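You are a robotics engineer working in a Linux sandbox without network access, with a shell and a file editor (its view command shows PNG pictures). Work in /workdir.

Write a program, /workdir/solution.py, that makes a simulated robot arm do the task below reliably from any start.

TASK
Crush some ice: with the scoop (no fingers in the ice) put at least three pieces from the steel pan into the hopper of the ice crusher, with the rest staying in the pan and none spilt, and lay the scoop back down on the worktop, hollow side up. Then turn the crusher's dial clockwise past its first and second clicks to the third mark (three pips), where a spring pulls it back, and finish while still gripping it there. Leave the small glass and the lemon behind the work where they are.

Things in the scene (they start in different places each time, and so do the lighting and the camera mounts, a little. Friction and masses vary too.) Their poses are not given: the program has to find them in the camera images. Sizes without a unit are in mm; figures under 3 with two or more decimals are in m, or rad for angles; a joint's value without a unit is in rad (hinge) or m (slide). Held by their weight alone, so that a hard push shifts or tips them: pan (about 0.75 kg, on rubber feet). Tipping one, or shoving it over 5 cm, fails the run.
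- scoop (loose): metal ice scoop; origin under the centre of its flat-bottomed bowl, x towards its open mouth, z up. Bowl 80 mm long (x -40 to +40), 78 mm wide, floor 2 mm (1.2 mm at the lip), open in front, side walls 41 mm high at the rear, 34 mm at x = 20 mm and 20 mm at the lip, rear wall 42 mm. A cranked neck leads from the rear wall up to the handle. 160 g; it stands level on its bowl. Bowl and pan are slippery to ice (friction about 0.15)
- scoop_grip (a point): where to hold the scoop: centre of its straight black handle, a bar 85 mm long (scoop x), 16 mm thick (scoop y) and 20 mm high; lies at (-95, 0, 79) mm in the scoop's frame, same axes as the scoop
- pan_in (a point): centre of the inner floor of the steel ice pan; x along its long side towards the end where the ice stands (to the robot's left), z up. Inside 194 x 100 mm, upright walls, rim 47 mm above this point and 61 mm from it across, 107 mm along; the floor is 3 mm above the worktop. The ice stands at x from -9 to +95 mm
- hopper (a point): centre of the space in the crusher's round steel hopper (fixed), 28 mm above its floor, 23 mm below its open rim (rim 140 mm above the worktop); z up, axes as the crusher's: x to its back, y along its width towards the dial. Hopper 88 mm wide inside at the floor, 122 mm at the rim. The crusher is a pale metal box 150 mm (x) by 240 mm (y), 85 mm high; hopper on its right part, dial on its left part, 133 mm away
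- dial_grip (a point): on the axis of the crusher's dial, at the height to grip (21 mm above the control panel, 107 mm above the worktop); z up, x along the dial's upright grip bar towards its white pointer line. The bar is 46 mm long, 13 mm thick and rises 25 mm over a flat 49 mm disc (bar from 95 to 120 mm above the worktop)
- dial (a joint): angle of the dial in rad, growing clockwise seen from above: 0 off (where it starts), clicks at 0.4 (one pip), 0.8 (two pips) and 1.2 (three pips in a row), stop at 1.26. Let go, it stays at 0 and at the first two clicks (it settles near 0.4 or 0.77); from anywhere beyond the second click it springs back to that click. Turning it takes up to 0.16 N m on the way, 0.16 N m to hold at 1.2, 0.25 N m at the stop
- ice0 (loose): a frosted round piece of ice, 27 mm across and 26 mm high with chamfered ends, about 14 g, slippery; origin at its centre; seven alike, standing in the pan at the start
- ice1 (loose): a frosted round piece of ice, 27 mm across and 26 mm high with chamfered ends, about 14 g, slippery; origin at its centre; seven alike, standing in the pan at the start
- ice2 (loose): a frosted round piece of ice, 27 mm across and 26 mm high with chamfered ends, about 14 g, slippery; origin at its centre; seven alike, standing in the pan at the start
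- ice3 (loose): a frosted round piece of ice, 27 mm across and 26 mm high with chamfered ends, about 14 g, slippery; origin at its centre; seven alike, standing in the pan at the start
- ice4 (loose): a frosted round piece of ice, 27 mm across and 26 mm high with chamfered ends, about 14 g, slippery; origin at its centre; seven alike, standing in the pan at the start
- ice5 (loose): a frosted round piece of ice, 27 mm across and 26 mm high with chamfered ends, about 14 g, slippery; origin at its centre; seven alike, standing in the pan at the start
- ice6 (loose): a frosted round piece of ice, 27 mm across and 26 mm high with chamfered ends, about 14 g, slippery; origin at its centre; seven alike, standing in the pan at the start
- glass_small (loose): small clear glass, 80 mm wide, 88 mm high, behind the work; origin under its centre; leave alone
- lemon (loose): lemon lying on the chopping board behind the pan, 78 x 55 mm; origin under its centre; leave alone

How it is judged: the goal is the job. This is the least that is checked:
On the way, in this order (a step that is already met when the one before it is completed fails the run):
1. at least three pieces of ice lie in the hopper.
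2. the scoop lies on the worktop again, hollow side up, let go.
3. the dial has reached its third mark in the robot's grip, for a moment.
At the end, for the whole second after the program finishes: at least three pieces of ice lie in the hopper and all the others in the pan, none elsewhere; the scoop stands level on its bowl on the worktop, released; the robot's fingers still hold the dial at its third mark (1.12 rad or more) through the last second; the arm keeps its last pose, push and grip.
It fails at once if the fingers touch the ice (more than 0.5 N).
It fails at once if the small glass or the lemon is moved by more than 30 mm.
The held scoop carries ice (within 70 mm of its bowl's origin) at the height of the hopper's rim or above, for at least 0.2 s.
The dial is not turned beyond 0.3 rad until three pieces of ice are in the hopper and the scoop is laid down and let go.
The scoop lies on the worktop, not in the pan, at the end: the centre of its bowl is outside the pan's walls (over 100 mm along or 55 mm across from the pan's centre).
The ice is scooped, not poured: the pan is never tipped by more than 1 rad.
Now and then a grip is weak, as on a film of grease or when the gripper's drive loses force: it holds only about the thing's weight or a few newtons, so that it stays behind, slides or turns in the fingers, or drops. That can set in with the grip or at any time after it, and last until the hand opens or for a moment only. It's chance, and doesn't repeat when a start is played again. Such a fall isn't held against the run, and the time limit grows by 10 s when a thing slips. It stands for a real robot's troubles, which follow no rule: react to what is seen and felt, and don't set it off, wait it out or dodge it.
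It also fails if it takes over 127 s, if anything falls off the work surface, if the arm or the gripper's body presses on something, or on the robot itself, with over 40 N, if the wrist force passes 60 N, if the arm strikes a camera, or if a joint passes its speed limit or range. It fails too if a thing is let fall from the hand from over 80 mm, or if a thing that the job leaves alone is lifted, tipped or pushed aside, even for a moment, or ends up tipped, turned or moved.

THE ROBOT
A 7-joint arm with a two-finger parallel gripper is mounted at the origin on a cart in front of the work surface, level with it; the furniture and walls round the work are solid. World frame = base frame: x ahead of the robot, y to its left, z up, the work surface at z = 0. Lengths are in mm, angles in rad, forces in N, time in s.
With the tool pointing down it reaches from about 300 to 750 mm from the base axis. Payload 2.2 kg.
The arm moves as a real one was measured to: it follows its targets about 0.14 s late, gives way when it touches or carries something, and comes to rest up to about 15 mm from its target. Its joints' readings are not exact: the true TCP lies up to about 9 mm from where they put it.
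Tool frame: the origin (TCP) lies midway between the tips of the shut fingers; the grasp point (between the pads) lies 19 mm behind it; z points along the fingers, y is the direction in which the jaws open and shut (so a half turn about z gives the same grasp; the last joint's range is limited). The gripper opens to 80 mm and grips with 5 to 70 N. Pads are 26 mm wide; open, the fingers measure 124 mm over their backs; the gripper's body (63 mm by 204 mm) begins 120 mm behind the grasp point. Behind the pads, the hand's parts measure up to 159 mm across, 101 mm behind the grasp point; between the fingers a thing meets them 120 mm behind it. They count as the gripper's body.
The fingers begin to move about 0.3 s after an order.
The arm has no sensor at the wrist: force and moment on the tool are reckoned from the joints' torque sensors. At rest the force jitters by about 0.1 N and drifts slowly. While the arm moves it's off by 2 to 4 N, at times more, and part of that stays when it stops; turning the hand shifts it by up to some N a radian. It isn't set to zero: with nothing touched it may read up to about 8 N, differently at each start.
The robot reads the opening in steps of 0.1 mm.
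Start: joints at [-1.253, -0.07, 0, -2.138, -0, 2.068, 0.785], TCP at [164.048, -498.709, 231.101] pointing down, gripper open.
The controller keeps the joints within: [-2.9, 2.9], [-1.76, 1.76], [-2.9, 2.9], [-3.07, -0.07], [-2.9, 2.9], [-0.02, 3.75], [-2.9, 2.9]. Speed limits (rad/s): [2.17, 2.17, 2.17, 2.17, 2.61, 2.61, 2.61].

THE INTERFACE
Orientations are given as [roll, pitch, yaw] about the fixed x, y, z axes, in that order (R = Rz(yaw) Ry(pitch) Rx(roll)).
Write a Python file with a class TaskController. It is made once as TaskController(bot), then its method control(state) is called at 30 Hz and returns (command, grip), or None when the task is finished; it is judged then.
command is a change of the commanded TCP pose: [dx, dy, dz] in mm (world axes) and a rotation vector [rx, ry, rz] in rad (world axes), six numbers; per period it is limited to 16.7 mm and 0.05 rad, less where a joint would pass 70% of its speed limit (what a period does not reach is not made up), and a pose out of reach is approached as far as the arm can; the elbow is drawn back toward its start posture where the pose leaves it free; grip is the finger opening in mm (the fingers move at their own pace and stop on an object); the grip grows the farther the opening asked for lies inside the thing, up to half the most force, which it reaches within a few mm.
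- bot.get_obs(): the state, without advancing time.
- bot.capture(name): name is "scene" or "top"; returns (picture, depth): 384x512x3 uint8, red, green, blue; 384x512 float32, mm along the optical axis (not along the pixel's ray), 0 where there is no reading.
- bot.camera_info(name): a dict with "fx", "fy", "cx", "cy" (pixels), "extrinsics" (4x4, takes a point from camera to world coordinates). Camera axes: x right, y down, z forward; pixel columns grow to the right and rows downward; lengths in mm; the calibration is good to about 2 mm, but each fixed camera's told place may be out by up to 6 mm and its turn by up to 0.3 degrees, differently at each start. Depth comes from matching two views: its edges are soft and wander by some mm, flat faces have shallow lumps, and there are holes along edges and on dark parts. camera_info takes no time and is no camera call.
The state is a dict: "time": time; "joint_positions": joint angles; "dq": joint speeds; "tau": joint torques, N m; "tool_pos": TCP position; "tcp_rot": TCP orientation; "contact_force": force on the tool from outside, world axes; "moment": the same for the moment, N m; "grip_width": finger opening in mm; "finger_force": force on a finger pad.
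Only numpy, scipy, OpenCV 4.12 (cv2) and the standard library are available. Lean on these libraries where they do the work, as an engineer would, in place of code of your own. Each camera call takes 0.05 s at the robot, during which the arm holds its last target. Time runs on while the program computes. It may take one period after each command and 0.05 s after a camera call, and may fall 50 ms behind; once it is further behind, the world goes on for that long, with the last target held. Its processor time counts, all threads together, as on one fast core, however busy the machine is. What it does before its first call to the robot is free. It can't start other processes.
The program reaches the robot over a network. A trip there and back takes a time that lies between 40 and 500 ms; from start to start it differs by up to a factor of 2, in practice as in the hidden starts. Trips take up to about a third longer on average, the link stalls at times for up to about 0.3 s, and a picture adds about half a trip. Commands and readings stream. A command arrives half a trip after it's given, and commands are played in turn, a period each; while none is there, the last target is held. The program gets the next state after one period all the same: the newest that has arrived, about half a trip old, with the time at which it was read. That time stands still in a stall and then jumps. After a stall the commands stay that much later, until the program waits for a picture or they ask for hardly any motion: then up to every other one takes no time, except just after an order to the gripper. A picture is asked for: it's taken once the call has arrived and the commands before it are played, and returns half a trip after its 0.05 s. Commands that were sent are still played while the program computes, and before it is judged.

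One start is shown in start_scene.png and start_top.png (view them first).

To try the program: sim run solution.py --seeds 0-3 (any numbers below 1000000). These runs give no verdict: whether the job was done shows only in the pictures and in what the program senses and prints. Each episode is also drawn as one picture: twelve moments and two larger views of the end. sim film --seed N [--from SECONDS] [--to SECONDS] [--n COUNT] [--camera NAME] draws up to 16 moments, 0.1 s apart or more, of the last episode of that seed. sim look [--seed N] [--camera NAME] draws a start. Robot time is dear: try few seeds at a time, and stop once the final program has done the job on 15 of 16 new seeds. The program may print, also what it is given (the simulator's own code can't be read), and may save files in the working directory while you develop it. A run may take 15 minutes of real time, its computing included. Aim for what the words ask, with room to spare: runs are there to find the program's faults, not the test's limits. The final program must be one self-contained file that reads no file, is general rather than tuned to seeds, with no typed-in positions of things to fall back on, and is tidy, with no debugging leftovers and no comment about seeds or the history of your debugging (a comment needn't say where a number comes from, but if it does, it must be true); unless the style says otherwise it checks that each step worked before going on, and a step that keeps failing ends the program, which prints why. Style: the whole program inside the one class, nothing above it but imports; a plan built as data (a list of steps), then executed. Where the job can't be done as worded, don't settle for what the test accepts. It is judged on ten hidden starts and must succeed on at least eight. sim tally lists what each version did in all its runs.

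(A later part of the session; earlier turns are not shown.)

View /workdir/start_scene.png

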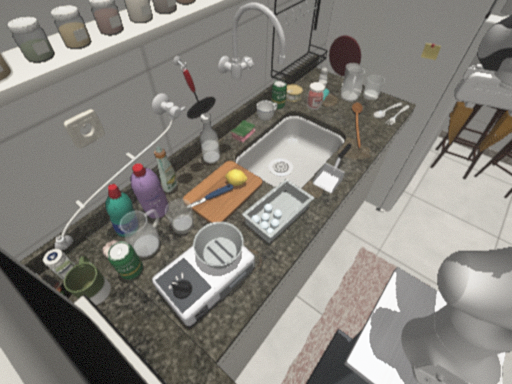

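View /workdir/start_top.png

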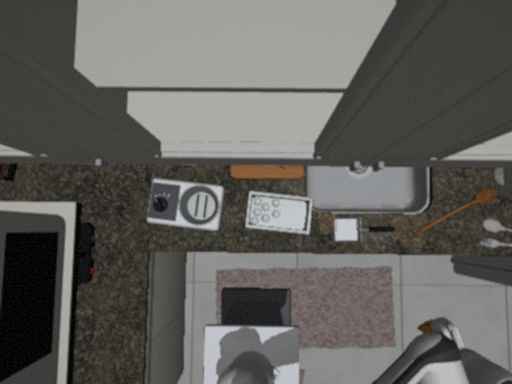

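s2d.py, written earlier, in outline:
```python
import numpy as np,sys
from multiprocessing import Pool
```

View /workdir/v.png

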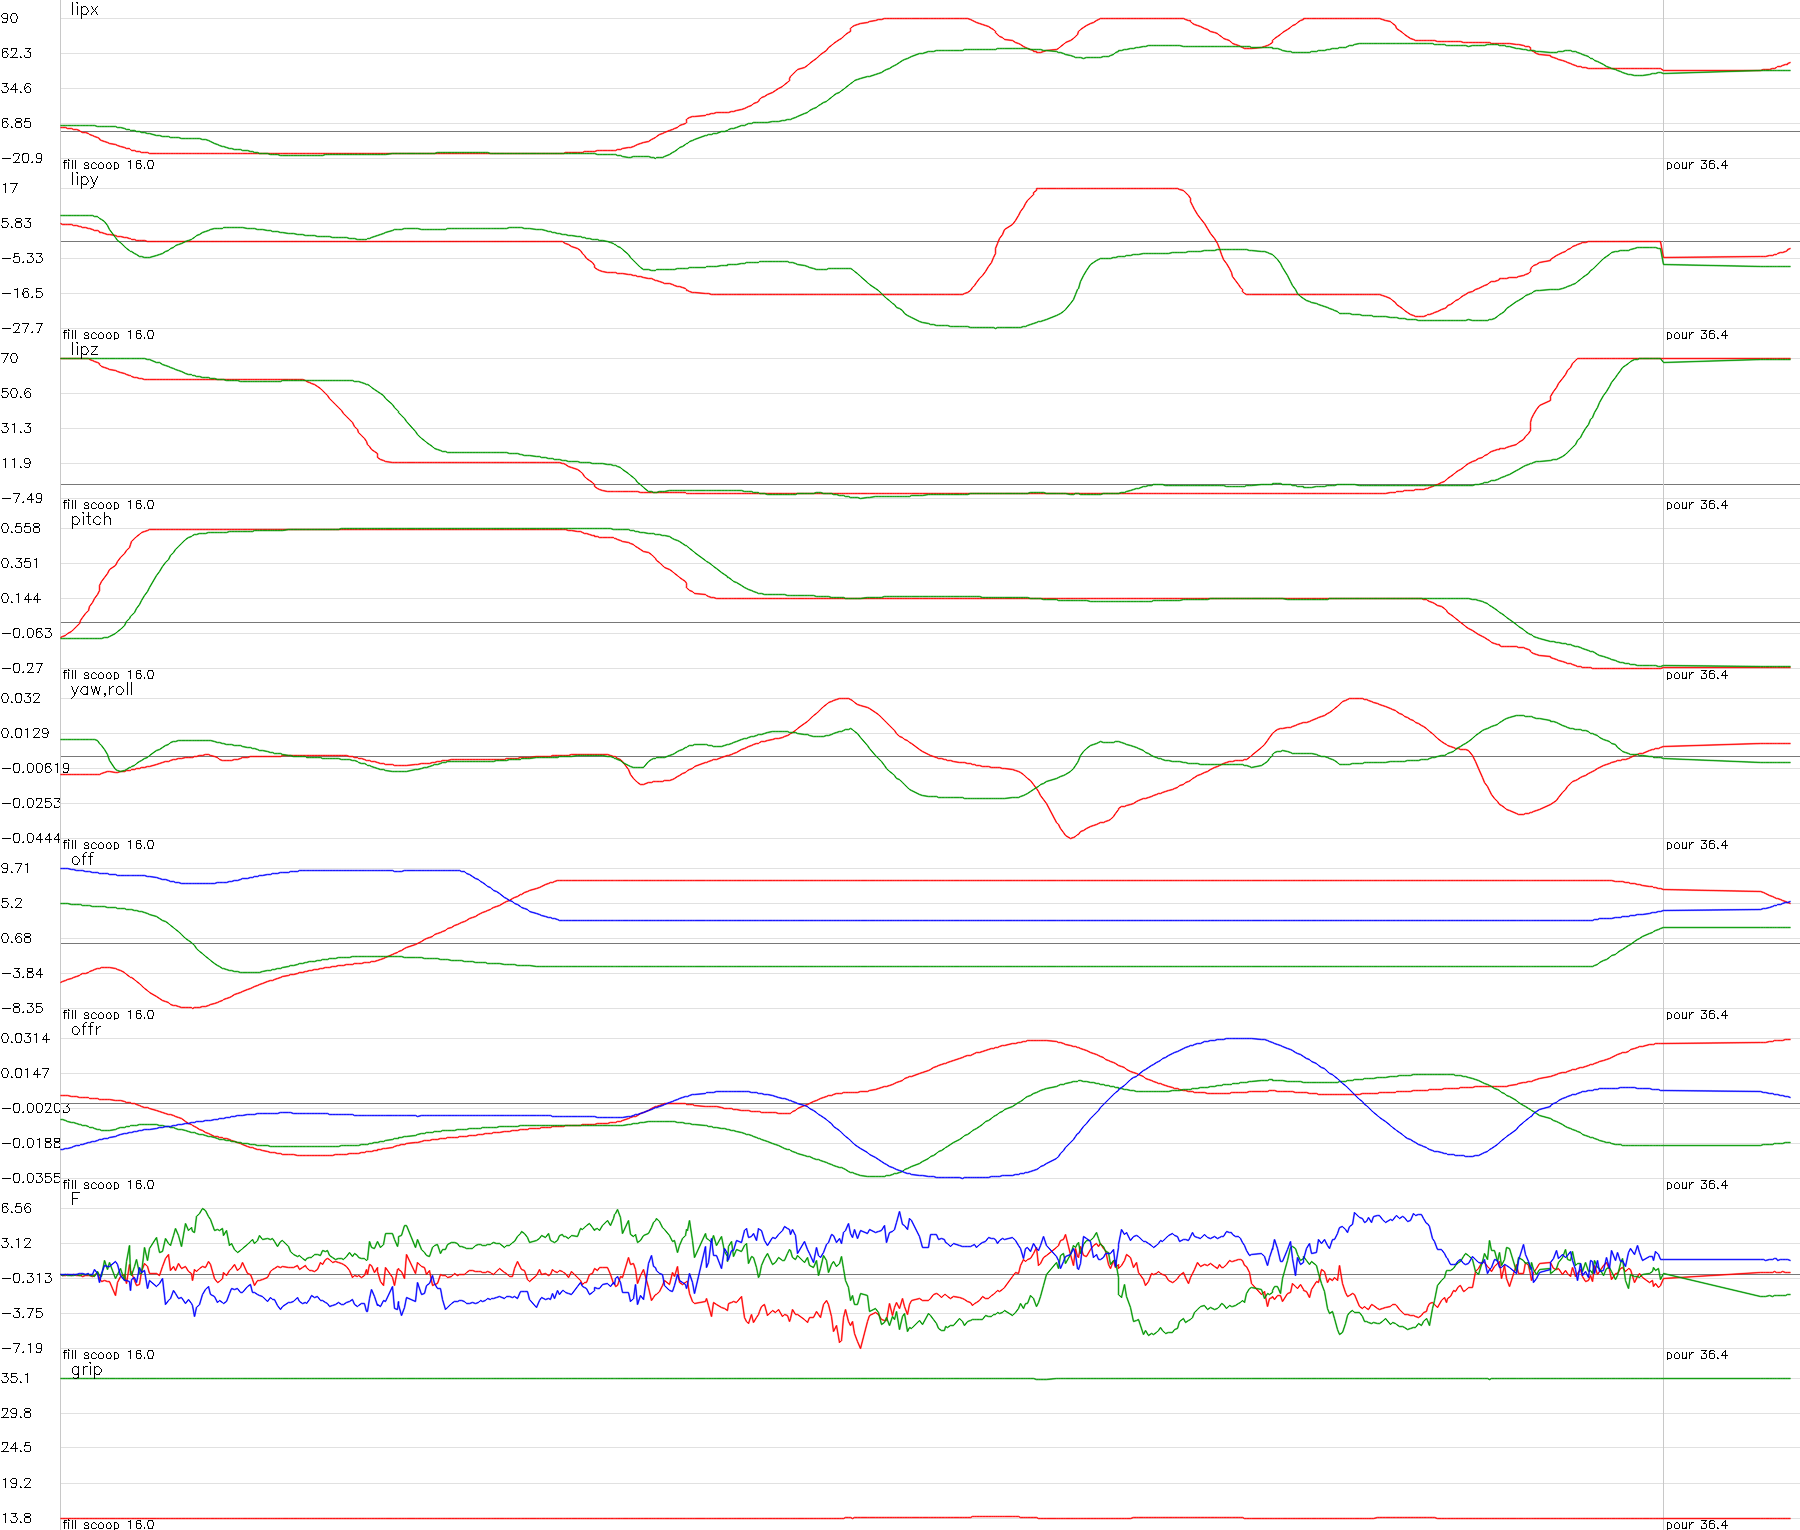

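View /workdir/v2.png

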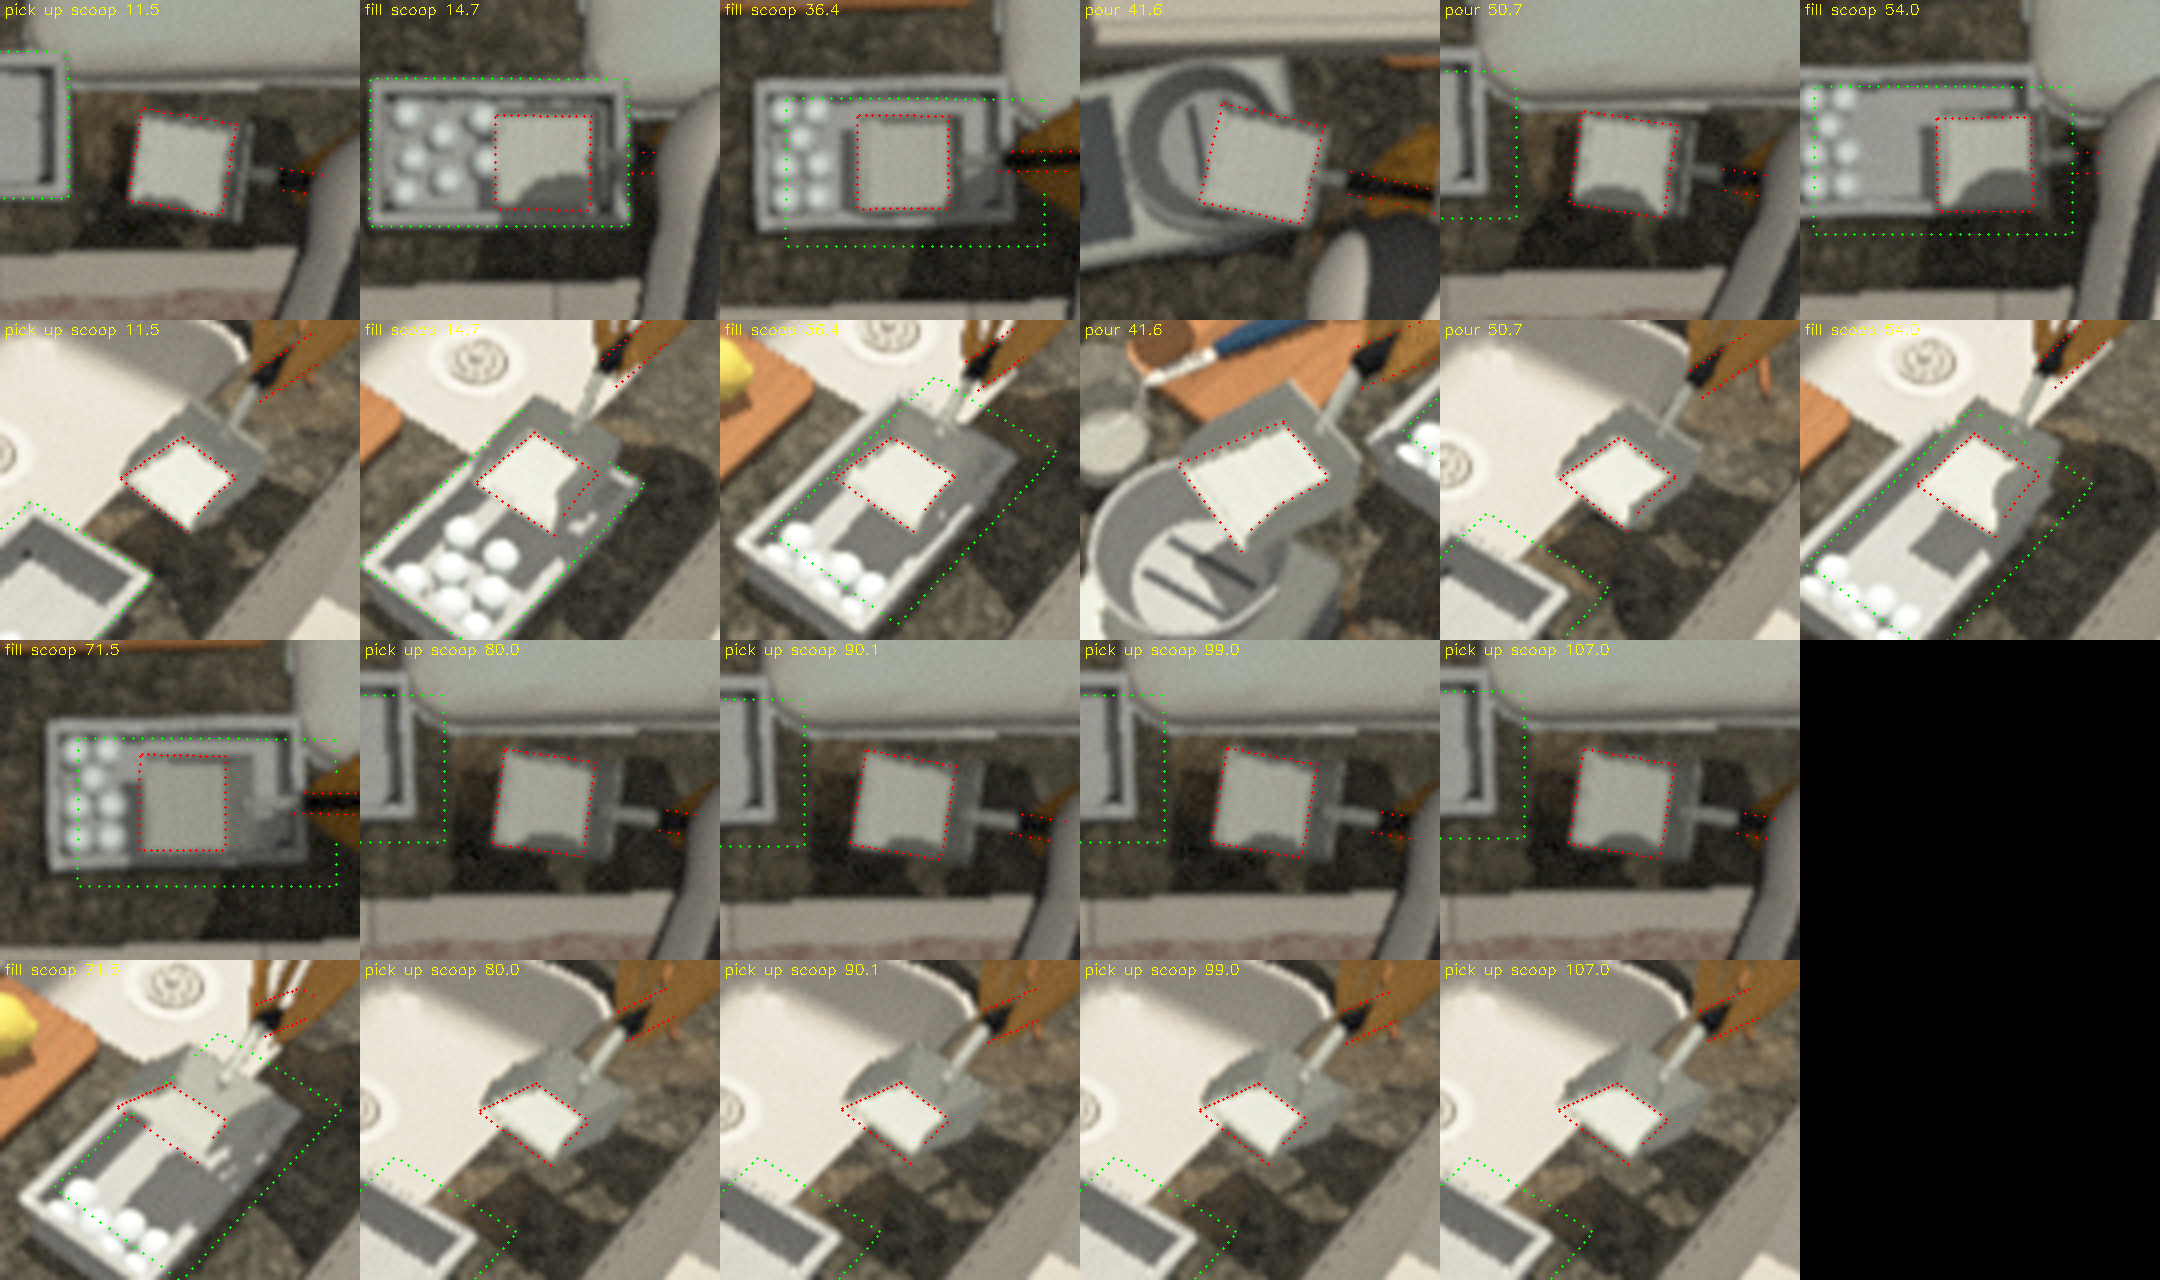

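```bash
cd /workdir; python3 an.py 489891 15 37; sim film --seed 2 --from 24 --to 33 --n 12 --camera scene; python3 -c "
import cv2,glob,os
f=max(glob.glob('pics/*'),key=os.path.getmtime);print(f,cv2.imread(f).shape)"
```

View /workdir/v2.png

View /workdir/v.png

```text
picture: /workdir/pics/part_0_2.png
pics/part_0_2.png (675, 1200, 3)
```

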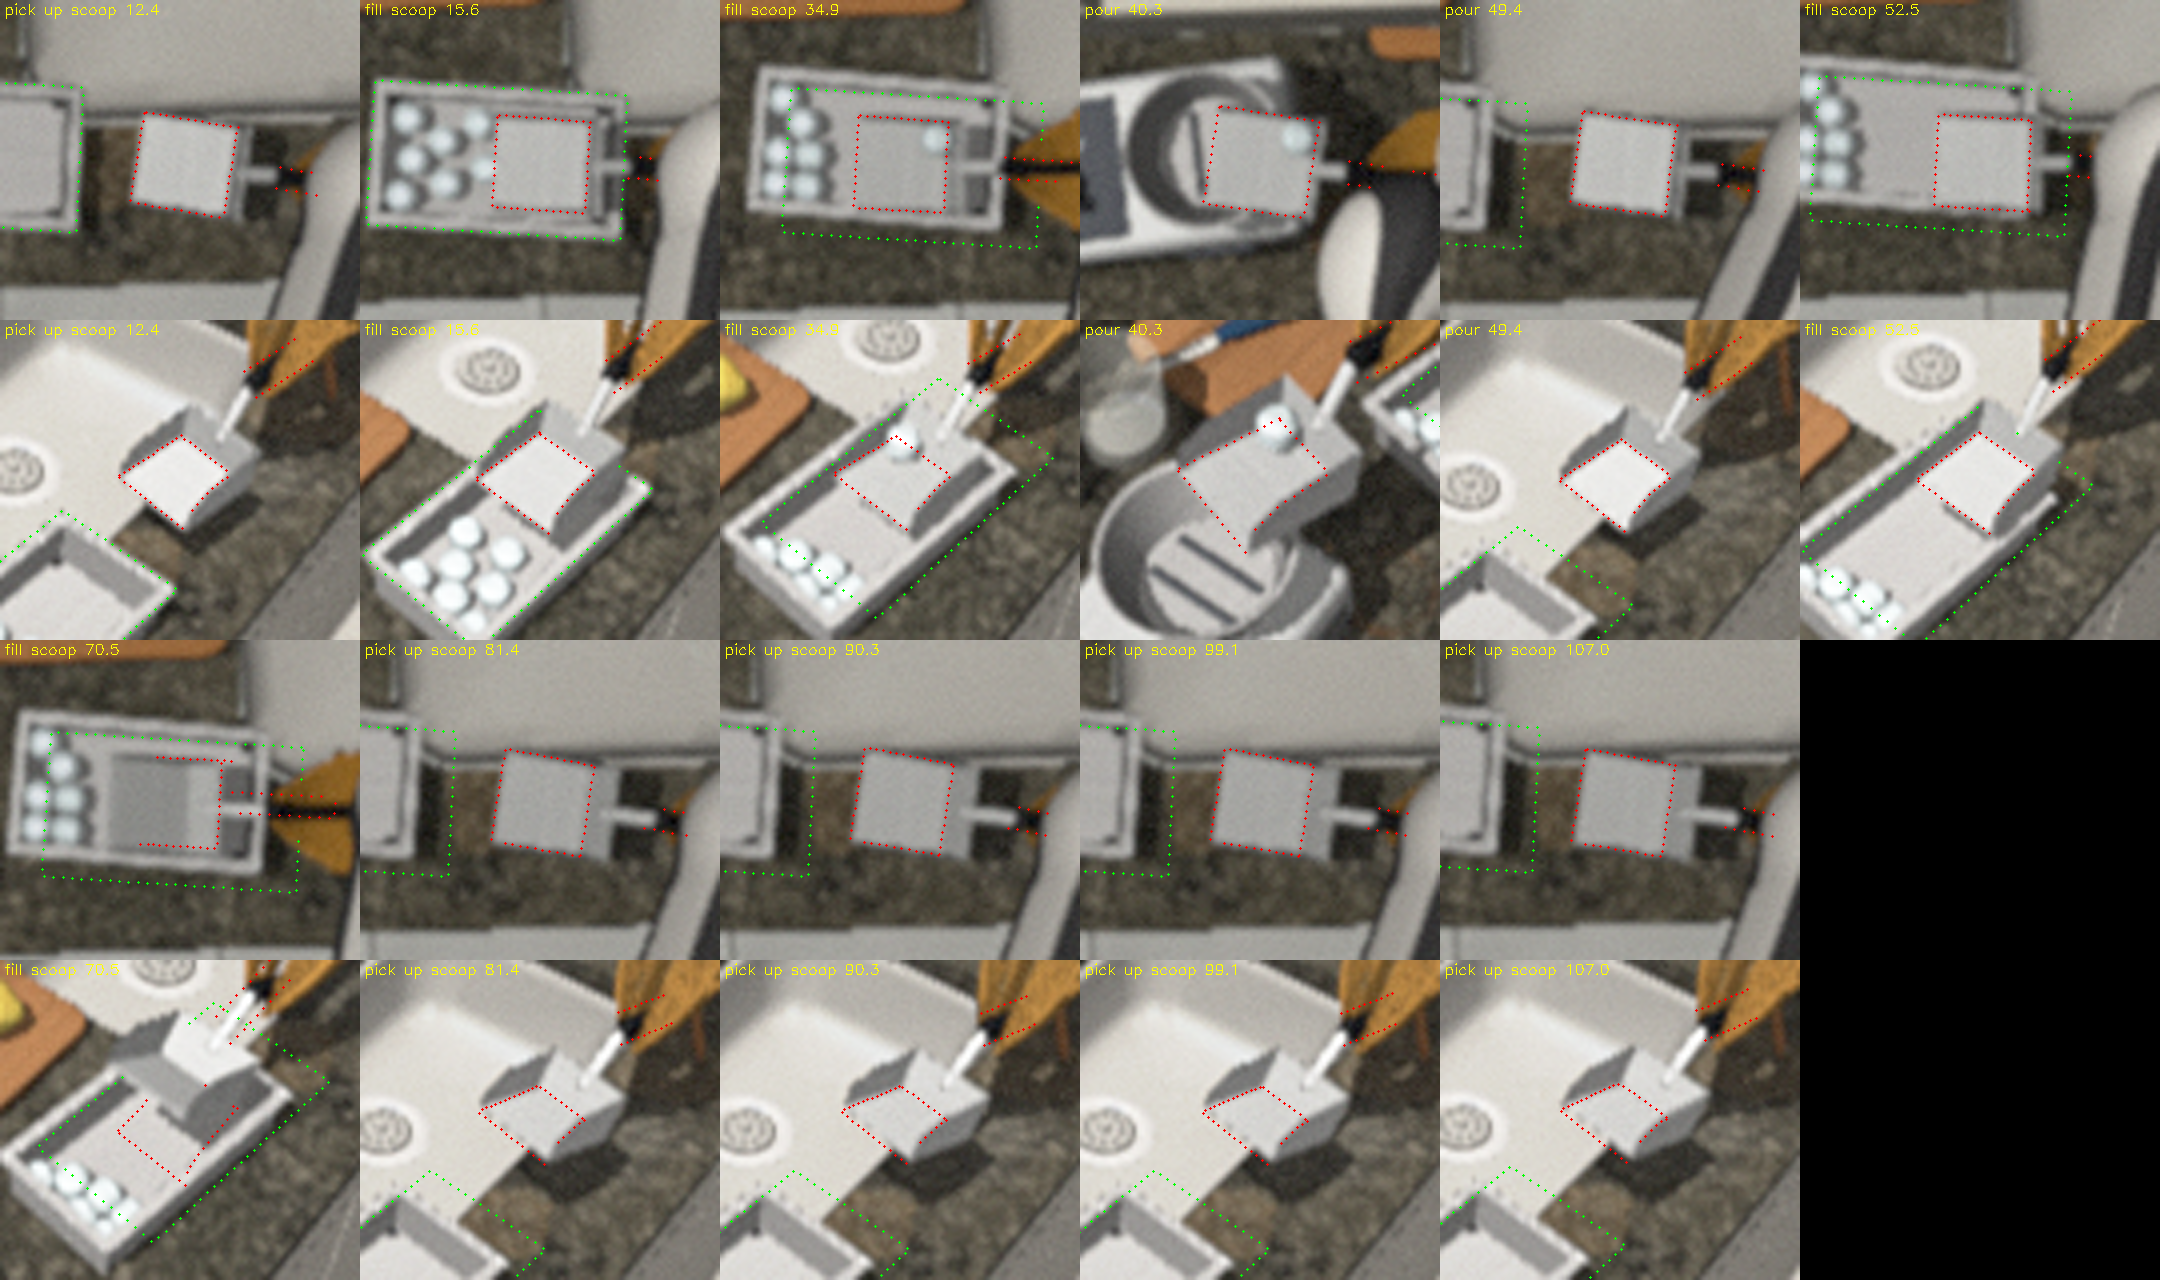

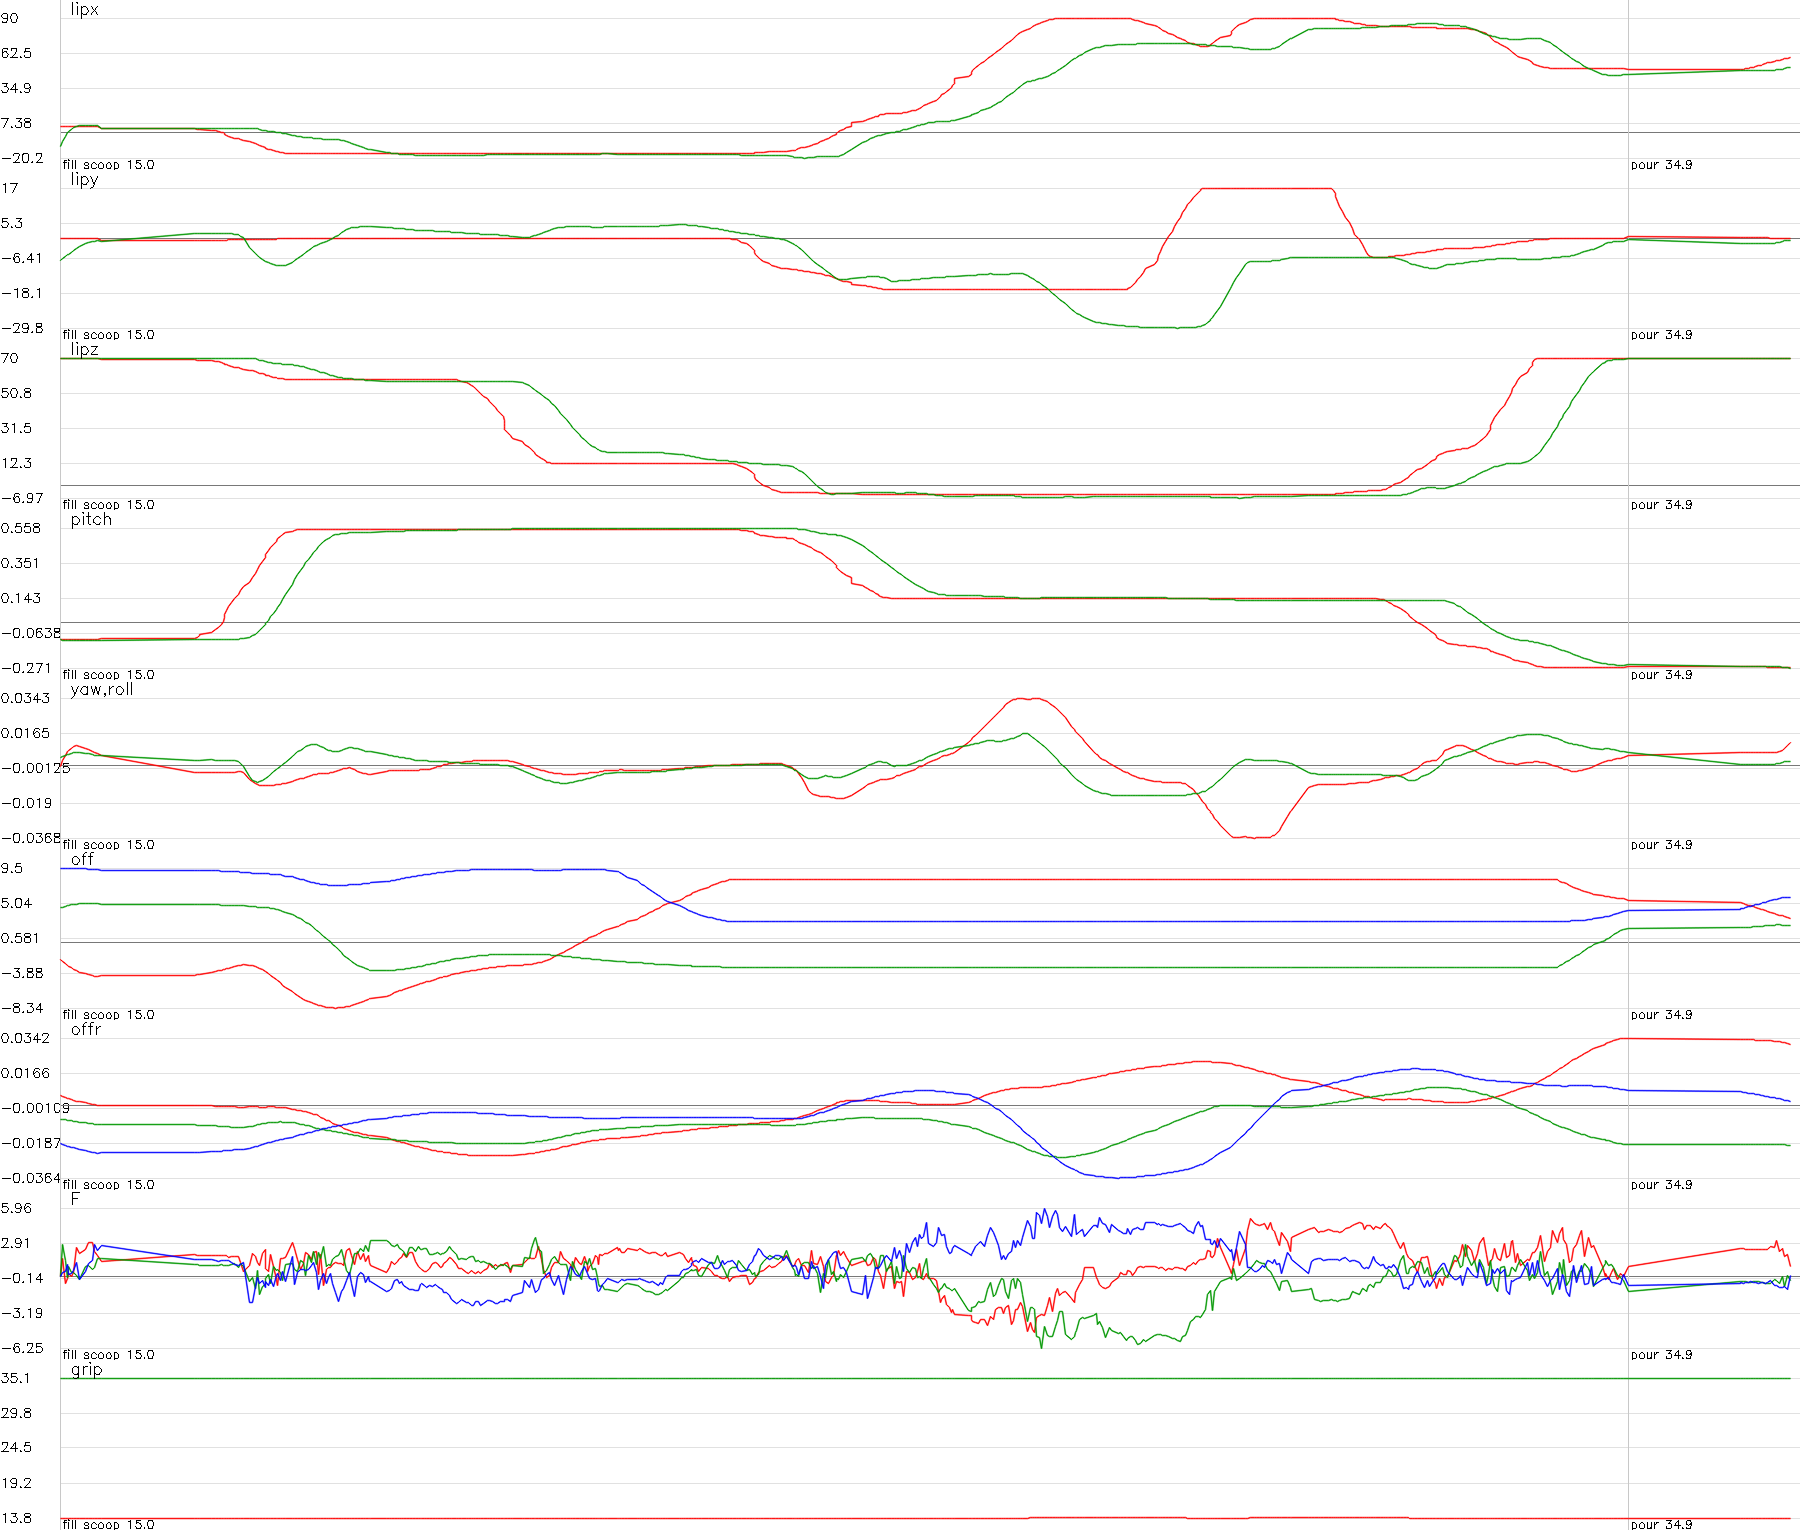

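```bash
cd /workdir; which gcc cc clang tcc; cat > s2d.py <<'E'
import numpy as np,sys
from multiprocessing import Pool
def sim(args):
    name,path,lipF=args
    rng=np.random.default_rng(0);N=40;dt=4e-4;m=.014e-3;k=6.;c=.012   # N, mm, s
    P=(np.array([8+7j,13-31j,42+22j,43-14j,78+35j,72+5j,76-30j])+rng.uniform(-2,2,(N,7))+1j*rng.uniform(-1.5,1.5,(N,7)))
    V=P*0;W=np.zeros((N,7));mu=rng.uniform(.1,.2,(N,1))
    off=rng.normal(0,2,N)+1j*rng.normal(0,2.5,N); S=np.full(N,path[0][0]+1j*path[0][1]); U=S*0
    G=[S[0]]
    for (x,y,T) in path[1:]:
        s=np.arange(1,int(T/dt)+1)/int(T/dt); G+=list(G[-1]+(x+1j*y-G[-1])*s*s*(3-2*s))
    G+=[G[-1]]*1500; pan=np.zeros(N); I,J=np.triu_indices(7,1); A=np.zeros((21,7));A[range(21),I]=1;A[range(21),J]=-1
    def con(pen,n,dv,spin):
        fn=np.maximum(k*pen-c*(dv*n.conj()).real,0)*(pen>0); vt=(dv*n.conj()).imag-spin*13.5
        ft=-np.clip(vt*.004,-mu*fn,mu*fn); return (fn+1j*ft)*n,-ft*13.5
    for g in G:
        D=P[:,I]-P[:,J];d=abs(D);f,t=con(27-d,D/d,V[:,I]-V[:,J],W[:,I]+W[:,J]);F=f@A;Tq=t@abs(A)
        f,t=con(P.real-83.5-pan[:,None],-1+0*P,V,W);F+=f;Tq+=t; pan+=np.maximum(-f.real.sum(1)-5,0)*.02
        f,t=con(abs(P.imag)-36.5,-1j*np.sign(P.imag),V,W);F+=f;Tq+=t
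        Q=P-S[:,None];R=V-U[:,None]
        D=np.maximum(Q.real+1,0)+1j*(Q.imag-38*np.sign(Q.imag));d=abs(D)+1e-9;H,t=con(14.5-d,D/d,R,W);Tq+=t
        H+=np.where((Q.real<11.5)&(Q.real>9.5),lipF,0)+np.where(Q.real<9.5,.015,0)+k*np.maximum(-64-Q.real,0)
        on=np.clip((9.5-Q.real)/19,0,1); rv=V-on*U[:,None]
        F+=H-.137*mu*rv/np.maximum(abs(rv),2); V+=F/m*dt; P+=V*dt; W+=(Tq-.137*mu*7*W/np.maximum(abs(W),.3))/(m*91)*dt
        a=.3*(g+off-S)-.045*U-H.sum(1)-1.2*U/np.maximum(abs(U),1)-1j*k*np.sign(S.imag)*np.maximum(abs(S.imag)-11,0)-k*np.maximum(S.real-97-pan,0)
        U+=a/2.5e-3*dt;S+=U*dt
    n=((P.real<S.real[:,None]-1)&(abs(P.imag-S.imag[:,None])<30)).sum(1)
    return '%-14s lipF %.2f n=%s lip=%.0f±%.0f pan=%.0f  %s'%(name,lipF,np.bincount(n,minlength=8),(S.real-pan).mean(),(S.real-pan).std(),pan.mean(),np.round(P[0]-pan[0]) if len(sys.argv)>2 else '')
def run(st,lf=(.1,.4)):
  with Pool(4) as p:
    for r in p.imap(sim,[(a,b,s) for a,b in st.items() for s in lf]): print(r,flush=True)
if __name__=='__main__':
  st={'slow-':[(-15,-11),(90,-17,2.5)],'slow+9':[(-15,9),(88,9,2.5)],'slow0':[(-15,0),(88,0,2.5)],'slow-4':[(-15,-4),(88,-4,2.5)],
  'fast0':[(-15,0),(88,0,.5)],'fast-':[(-15,-11),(88,-14,.5)],'fast-4':[(-15,-4),(88,-4,.5)],'fast-4 .3':[(-15,-4),(88,-4,.3)]}
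  run(st,(.1,.25,.8))
E
time OMP_NUM_THREADS=1 python3 s2d.py a b
```

```text
slow-          lipF 0.10 n=[ 0  0  0 37  0  3  0  0] lip=80±3 pan=0  [56.+10.j 57.-37.j 57.+38.j 70.-13.j 84.+37.j 84.+10.j 84.-37.j]
slow-          lipF 0.25 n=[ 0  0  0 37  0  3  0  0] lip=80±3 pan=0  [56.+10.j 57.-37.j 57.+38.j 70.-13.j 84.+37.j 84.+10.j 84.-37.j]
slow-          lipF 0.80 n=[ 0  0  0 37  0  3  0  0] lip=80±3 pan=0  [56.+10.j 57.-37.j 57.+38.j 70.-13.j 84.+37.j 84.+10.j 84.-37.j]
slow+9         lipF 0.10 n=[ 0  0  0 26 14  0  0  0] lip=77±2 pan=0  [44.+13.j 57.-38.j 57.+36.j 61. -8.j 84.+36.j 84. +8.j 84.-37.j]
slow+9         lipF 0.25 n=[ 0  0  0 30 10  0  0  0] lip=78±2 pan=0  [44.+13.j 57.-38.j 57.+36.j 62. -8.j 84.+36.j 84. +8.j 84.-37.j]
slow+9         lipF 0.80 n=[ 0  0  0 35  5  0  0  0] lip=77±2 pan=1  [43.+13.j 57.-38.j 57.+36.j 61. -8.j 84.+36.j 84. +8.j 84.-37.j]
slow0          lipF 0.10 n=[ 0  0  0  6 20 11  0  3] lip=77±5 pan=1  [31.+21.j 57.-26.j 61.+21.j 46. -1.j 84.+37.j 84. +6.j 84.-21.j]
slow0          lipF 0.25 n=[ 2  2  2  7 24  2  0  1] lip=72±8 pan=5  [57.+11.j 52.-36.j 57.+38.j 68.-14.j 84.+35.j 84. +8.j 84.-37.j]
slow0          lipF 0.80 n=[28  0  0 11  1  0  0  0] lip=54±13 pan=17  [57.+10.j 57.-37.j 58.+37.j 70.-13.j 84.+37.j 84.+10.j 84.-37.j]
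slow-4         lipF 0.10 n=[ 0  0  1 28  5  5  0  1] lip=77±3 pan=2  [57.+11.j 56.-36.j 57.+38.j 70.-13.j 84.+37.j 84.+10.j 84.-37.j]
slow-4         lipF 0.25 n=[ 3  0  1 32  3  1  0  0] lip=74±9 pan=5  [57.+11.j 56.-36.j 57.+38.j 70.-13.j 84.+37.j 84.+10.j 84.-37.j]
slow-4         lipF 0.80 n=[11  1  4 24  0  0  0  0] lip=66±13 pan=10  [57.+11.j 56.-36.j 57.+38.j 70.-13.j 84.+37.j 84.+10.j 84.-37.j]
fast0          lipF 0.10 n=[ 0  0  0  1 32  6  0  1] lip=75±4 pan=2  [34.+21.j 52.-18.j 58. +8.j 12.-22.j 84.+37.j 84. -0.j 83.-30.j]
fast0          lipF 0.25 n=[ 3  8  4  7 18  0  0  0] lip=62±9 pan=16  [14. -5.j 59.-18.j 63.+17.j 40. +2.j 84.+37.j 84. +0.j 84.-29.j]
fast0          lipF 0.80 n=[31  2  2  5  0  0  0  0] lip=49±8 pan=20  [57.+10.j 57.-37.j 58.+37.j 70.-13.j 84.+37.j 84.+10.j 84.-37.j]
fast-          lipF 0.10 n=[ 0  0  0  0 40  0  0  0] lip=78±1 pan=0  [40.+11.j 40.-36.j 67.+11.j 54.-13.j 84.+37.j 84.-10.j 84.-37.j]
fast-          lipF 0.25 n=[ 0  0  0 39  0  1  0  0] lip=79±2 pan=1  [57.+10.j 56.-37.j 57.+38.j 70.-13.j 84.+37.j 84.+10.j 84.-37.j]
fast-          lipF 0.80 n=[ 0  0  0 39  0  1  0  0] lip=78±2 pan=1  [57.+10.j 56.-37.j 57.+38.j 70.-13.j 84.+37.j 84.+10.j 84.-37.j]
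fast-4         lipF 0.10 n=[ 0  0  0  0 38  2  0  0] lip=74±2 pan=2  [41. -3.j 37.-31.j 63.+14.j 62.-20.j 84.+37.j 84. -4.j 84.-36.j]
fast-4         lipF 0.25 n=[ 5  5  6 18  6  0  0  0] lip=66±9 pan=12  [57.+11.j 54.-36.j 57.+38.j 69.-13.j 84.+37.j 84.+10.j 84.-37.j]
fast-4         lipF 0.80 n=[16  2  8 14  0  0  0  0] lip=59±12 pan=15  [57.+11.j 55.-36.j 57.+38.j 69.-13.j 84.+37.j 84.+10.j 84.-36.j]
fast-4 .3      lipF 0.10 n=[ 0  0  0  0 39  1  0  0] lip=73±2 pan=3  [40. +2.j 38.-32.j 63.+15.j 60.-16.j 84.+37.j 84. -2.j 84.-35.j]
fast-4 .3      lipF 0.25 n=[ 1  1  8 15 15  0  0  0] lip=67±8 pan=12  [57.+11.j 55.-36.j 57.+38.j 69.-13.j 84.+37.j 84.+10.j 84.-37.j]
fast-4 .3      lipF 0.80 n=[19  0 11  8  2  0  0  0] lip=58±11 pan=16  [57.+11.j 55.-36.j 57.+38.j 69.-13.j 84.+37.j 84.+10.j 84.-37.j]
which: no gcc in (/usr/local/sbin:/usr/local/bin:/usr/sbin:/usr/bin:/sbin:/bin)
which: no cc in (/usr/local/sbin:/usr/local/bin:/usr/sbin:/usr/bin:/sbin:/bin)
which: no clang in (/usr/local/sbin:/usr/local/bin:/usr/sbin:/usr/bin:/sbin:/bin)
which: no tcc in (/usr/local/sbin:/usr/local/bin:/usr/sbin:/usr/bin:/sbin:/bin)

real	0m10.913s
user	0m41.897s
sys	0m0.071s
```

```bash
cd /workdir; sed -i 's/dt=4e-4;m=.014e-3;k=6.;c=.012/dt=2.2e-4;m=.014e-3;k=35.;c=.012/; s/\*1500;/*2500;/; s/-f.real.sum(1)-5,0)\*.02/-f.real.sum(1)-4.5,0)*.006/' s2d.py; cat > s2e.py <<'E'
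from s2d import *
st={'slow-':[(-15,-11),(85,-17,2)],'slow+':[(-15,11),(85,17,2)],'slow0':[(-15,0),(85,0,2)],'slow-4':[(-15,-4),(85,-4,2)],'slow+3':[(-15,3),(85,3,2)],
  'fast0':[(-15,0),(80,0,.5)],'fast-':[(-15,-11),(80,-14,.5)],'fast-5':[(-15,-5),(80,-5,.5)],'fast-5 .3':[(-15,-5),(80,-5,.3)],
  'sw15':[(-15,-11),(15,-15,.8),(25,15,.8),(85,15,1.2)],
  'sw25':[(-15,-11),(25,-15,.8),(35,15,.8),(85,15,1.2)],
  'sw33':[(-15,-11),(33,-15,.8),(45,15,.8),(85,15,1.2)],
  'diag':[(-15,-11),(5,-15,.5),(45,15,1.2),(85,15,1.)],
  'sw25-':[(-15,-11),(25,-15,.8),(35,15,.8),(45,15,.4),(55,-15,.8),(85,-15,.8)],
  'jab':[(-15,-11),(45,-13,.35),(45,-13,.3),(55,15,.8),(85,15,1)],
  'jab0':[(-15,-5),(45,-5,.3),(45,-5,.3),(85,0,1)],
  'weave':[(-15,-11),(60,-15,1.4),(60,18,.6),(70,18,.3),(70,-18,.6),(80,-18,.3),(80,18,.6),(85,18,.3)],
}
run(st,(.1,.2,.5))
E
time OMP_NUM_THREADS=1 python3 s2e.py
```

```text
slow-          lipF 0.10 n=[ 0  4 33  0  3  0  0  0] lip=50±7 pan=16  
slow-          lipF 0.20 n=[ 1  4 35  0  0  0  0  0] lip=48±1 pan=17  
slow-          lipF 0.50 n=[ 1  0 17  1 21  0  0  0] lip=60±12 pan=12  
slow+          lipF 0.10 n=[ 0  0  0  0 40  0  0  0] lip=74±0 pan=3  
slow+          lipF 0.20 n=[ 0  0  0  0 39  1  0  0] lip=74±0 pan=2  
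slow+          lipF 0.50 n=[ 0  0  0  0 40  0  0  0] lip=74±0 pan=2  
slow0          lipF 0.10 n=[ 4  1  9  1 25  0  0  0] lip=64±10 pan=9  
slow0          lipF 0.20 n=[10  0  5  0 25  0  0  0] lip=62±11 pan=11  
slow0          lipF 0.50 n=[31  1  1  3  4  0  0  0] lip=49±9 pan=18  
slow-4         lipF 0.10 n=[12  4 12  0 12  0  0  0] lip=55±11 pan=14  
slow-4         lipF 0.20 n=[21  1 12  0  6  0  0  0] lip=51±9 pan=16  
slow-4         lipF 0.50 n=[31  0  8  0  1  0  0  0] lip=47±4 pan=18  
slow+3         lipF 0.10 n=[ 0  1 14  0 25  0  0  0] lip=65±9 pan=8  
slow+3         lipF 0.20 n=[ 3  1 12  1 23  0  0  0] lip=65±9 pan=10  
slow+3         lipF 0.50 n=[20  2  0 10  8  0  0  0] lip=55±12 pan=16  
fast0          lipF 0.10 n=[ 0  0  2  3 35  0  0  0] lip=70±4 pan=3  
fast0          lipF 0.20 n=[ 6  8  3  3 20  0  0  0] lip=58±9 pan=11  
fast0          lipF 0.50 n=[31  4  0  1  4  0  0  0] lip=47±7 pan=14  
fast-          lipF 0.10 n=[ 0  0  0  0 40  0  0  0] lip=74±1 pan=0  
fast-          lipF 0.20 n=[ 5  3 26  6  0  0  0  0] lip=52±4 pan=12  
fast-          lipF 0.50 n=[ 3  4 31  2  0  0  0  0] lip=50±3 pan=12  
fast-5         lipF 0.10 n=[ 0  0  0  2 38  0  0  0] lip=71±2 pan=1  
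fast-5         lipF 0.20 n=[33  2  2  0  3  0  0  0] lip=48±5 pan=13  
fast-5         lipF 0.50 n=[36  0  3  0  1  0  0  0] lip=47±3 pan=13  
fast-5 .3      lipF 0.10 n=[ 0  0  0  0 40  0  0  0] lip=71±1 pan=1  
fast-5 .3      lipF 0.20 n=[ 0  3  0  6 31  0  0  0] lip=68±6 pan=4  
fast-5 .3      lipF 0.50 n=[37  2  1  0  0  0  0  0] lip=46±2 pan=13  
sw15           lipF 0.10 n=[ 0  0  0  0 40  0  0  0] lip=74±0 pan=3  
sw15           lipF 0.20 n=[ 0  0  0  0 40  0  0  0] lip=74±0 pan=3  
sw15           lipF 0.50 n=[ 0  0  0  0 40  0  0  0] lip=74±0 pan=3  
sw25           lipF 0.10 n=[ 0  0  0  0 40  0  0  0] lip=74±0 pan=2  
sw25           lipF 0.20 n=[ 0  0  0  0 40  0  0  0] lip=74±0 pan=2  
sw25           lipF 0.50 n=[ 0  0  0  0 40  0  0  0] lip=74±0 pan=2  
sw33           lipF 0.10 n=[ 0  0  0  0 40  0  0  0] lip=74±0 pan=2  
sw33           lipF 0.20 n=[ 0  0  0  0 40  0  0  0] lip=74±0 pan=2  
sw33           lipF 0.50 n=[ 0  0  0  0 40  0  0  0] lip=74±0 pan=2  
diag           lipF 0.10 n=[ 0  0  0  0 40  0  0  0] lip=74±0 pan=2  
diag           lipF 0.20 n=[ 0  0  0  0 40  0  0  0] lip=74±0 pan=2  
diag           lipF 0.50 n=[ 0  0  0  0 40  0  0  0] lip=74±0 pan=2  
sw25-          lipF 0.10 n=[ 1  7  5  0 27  0  0  0] lip=65±12 pan=6  
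sw25-          lipF 0.20 n=[ 1  3 36  0  0  0  0  0] lip=47±0 pan=17  
sw25-          lipF 0.50 n=[ 1  0 17  1 21  0  0  0] lip=61±12 pan=12  
jab            lipF 0.10 n=[ 0  0  0  0 40  0  0  0] lip=74±0 pan=0  
jab            lipF 0.20 n=[ 0  0  0  0 40  0  0  0] lip=74±0 pan=2  
jab            lipF 0.50 n=[ 0  0  0  0 40  0  0  0] lip=74±0 pan=2  
jab0           lipF 0.10 n=[ 0  0  0  2 37  1  0  0] lip=73±3 pan=1  
jab0           lipF 0.20 n=[22  6  8  0  4  0  0  0] lip=49±7 pan=18  
jab0           lipF 0.50 n=[32  1  6  1  0  0  0  0] lip=45±3 pan=19  
weave          lipF 0.10 n=[ 0  0  0  0 39  1  0  0] lip=74±0 pan=4  
weave          lipF 0.20 n=[ 0  0  0  0 38  2  0  0] lip=74±0 pan=4  
weave          lipF 0.50 n=[ 0  0  0  0 39  1  0  0] lip=73±0 pan=3  

real	0m55.434s
user	3m28.955s
sys	0m0.097s
```

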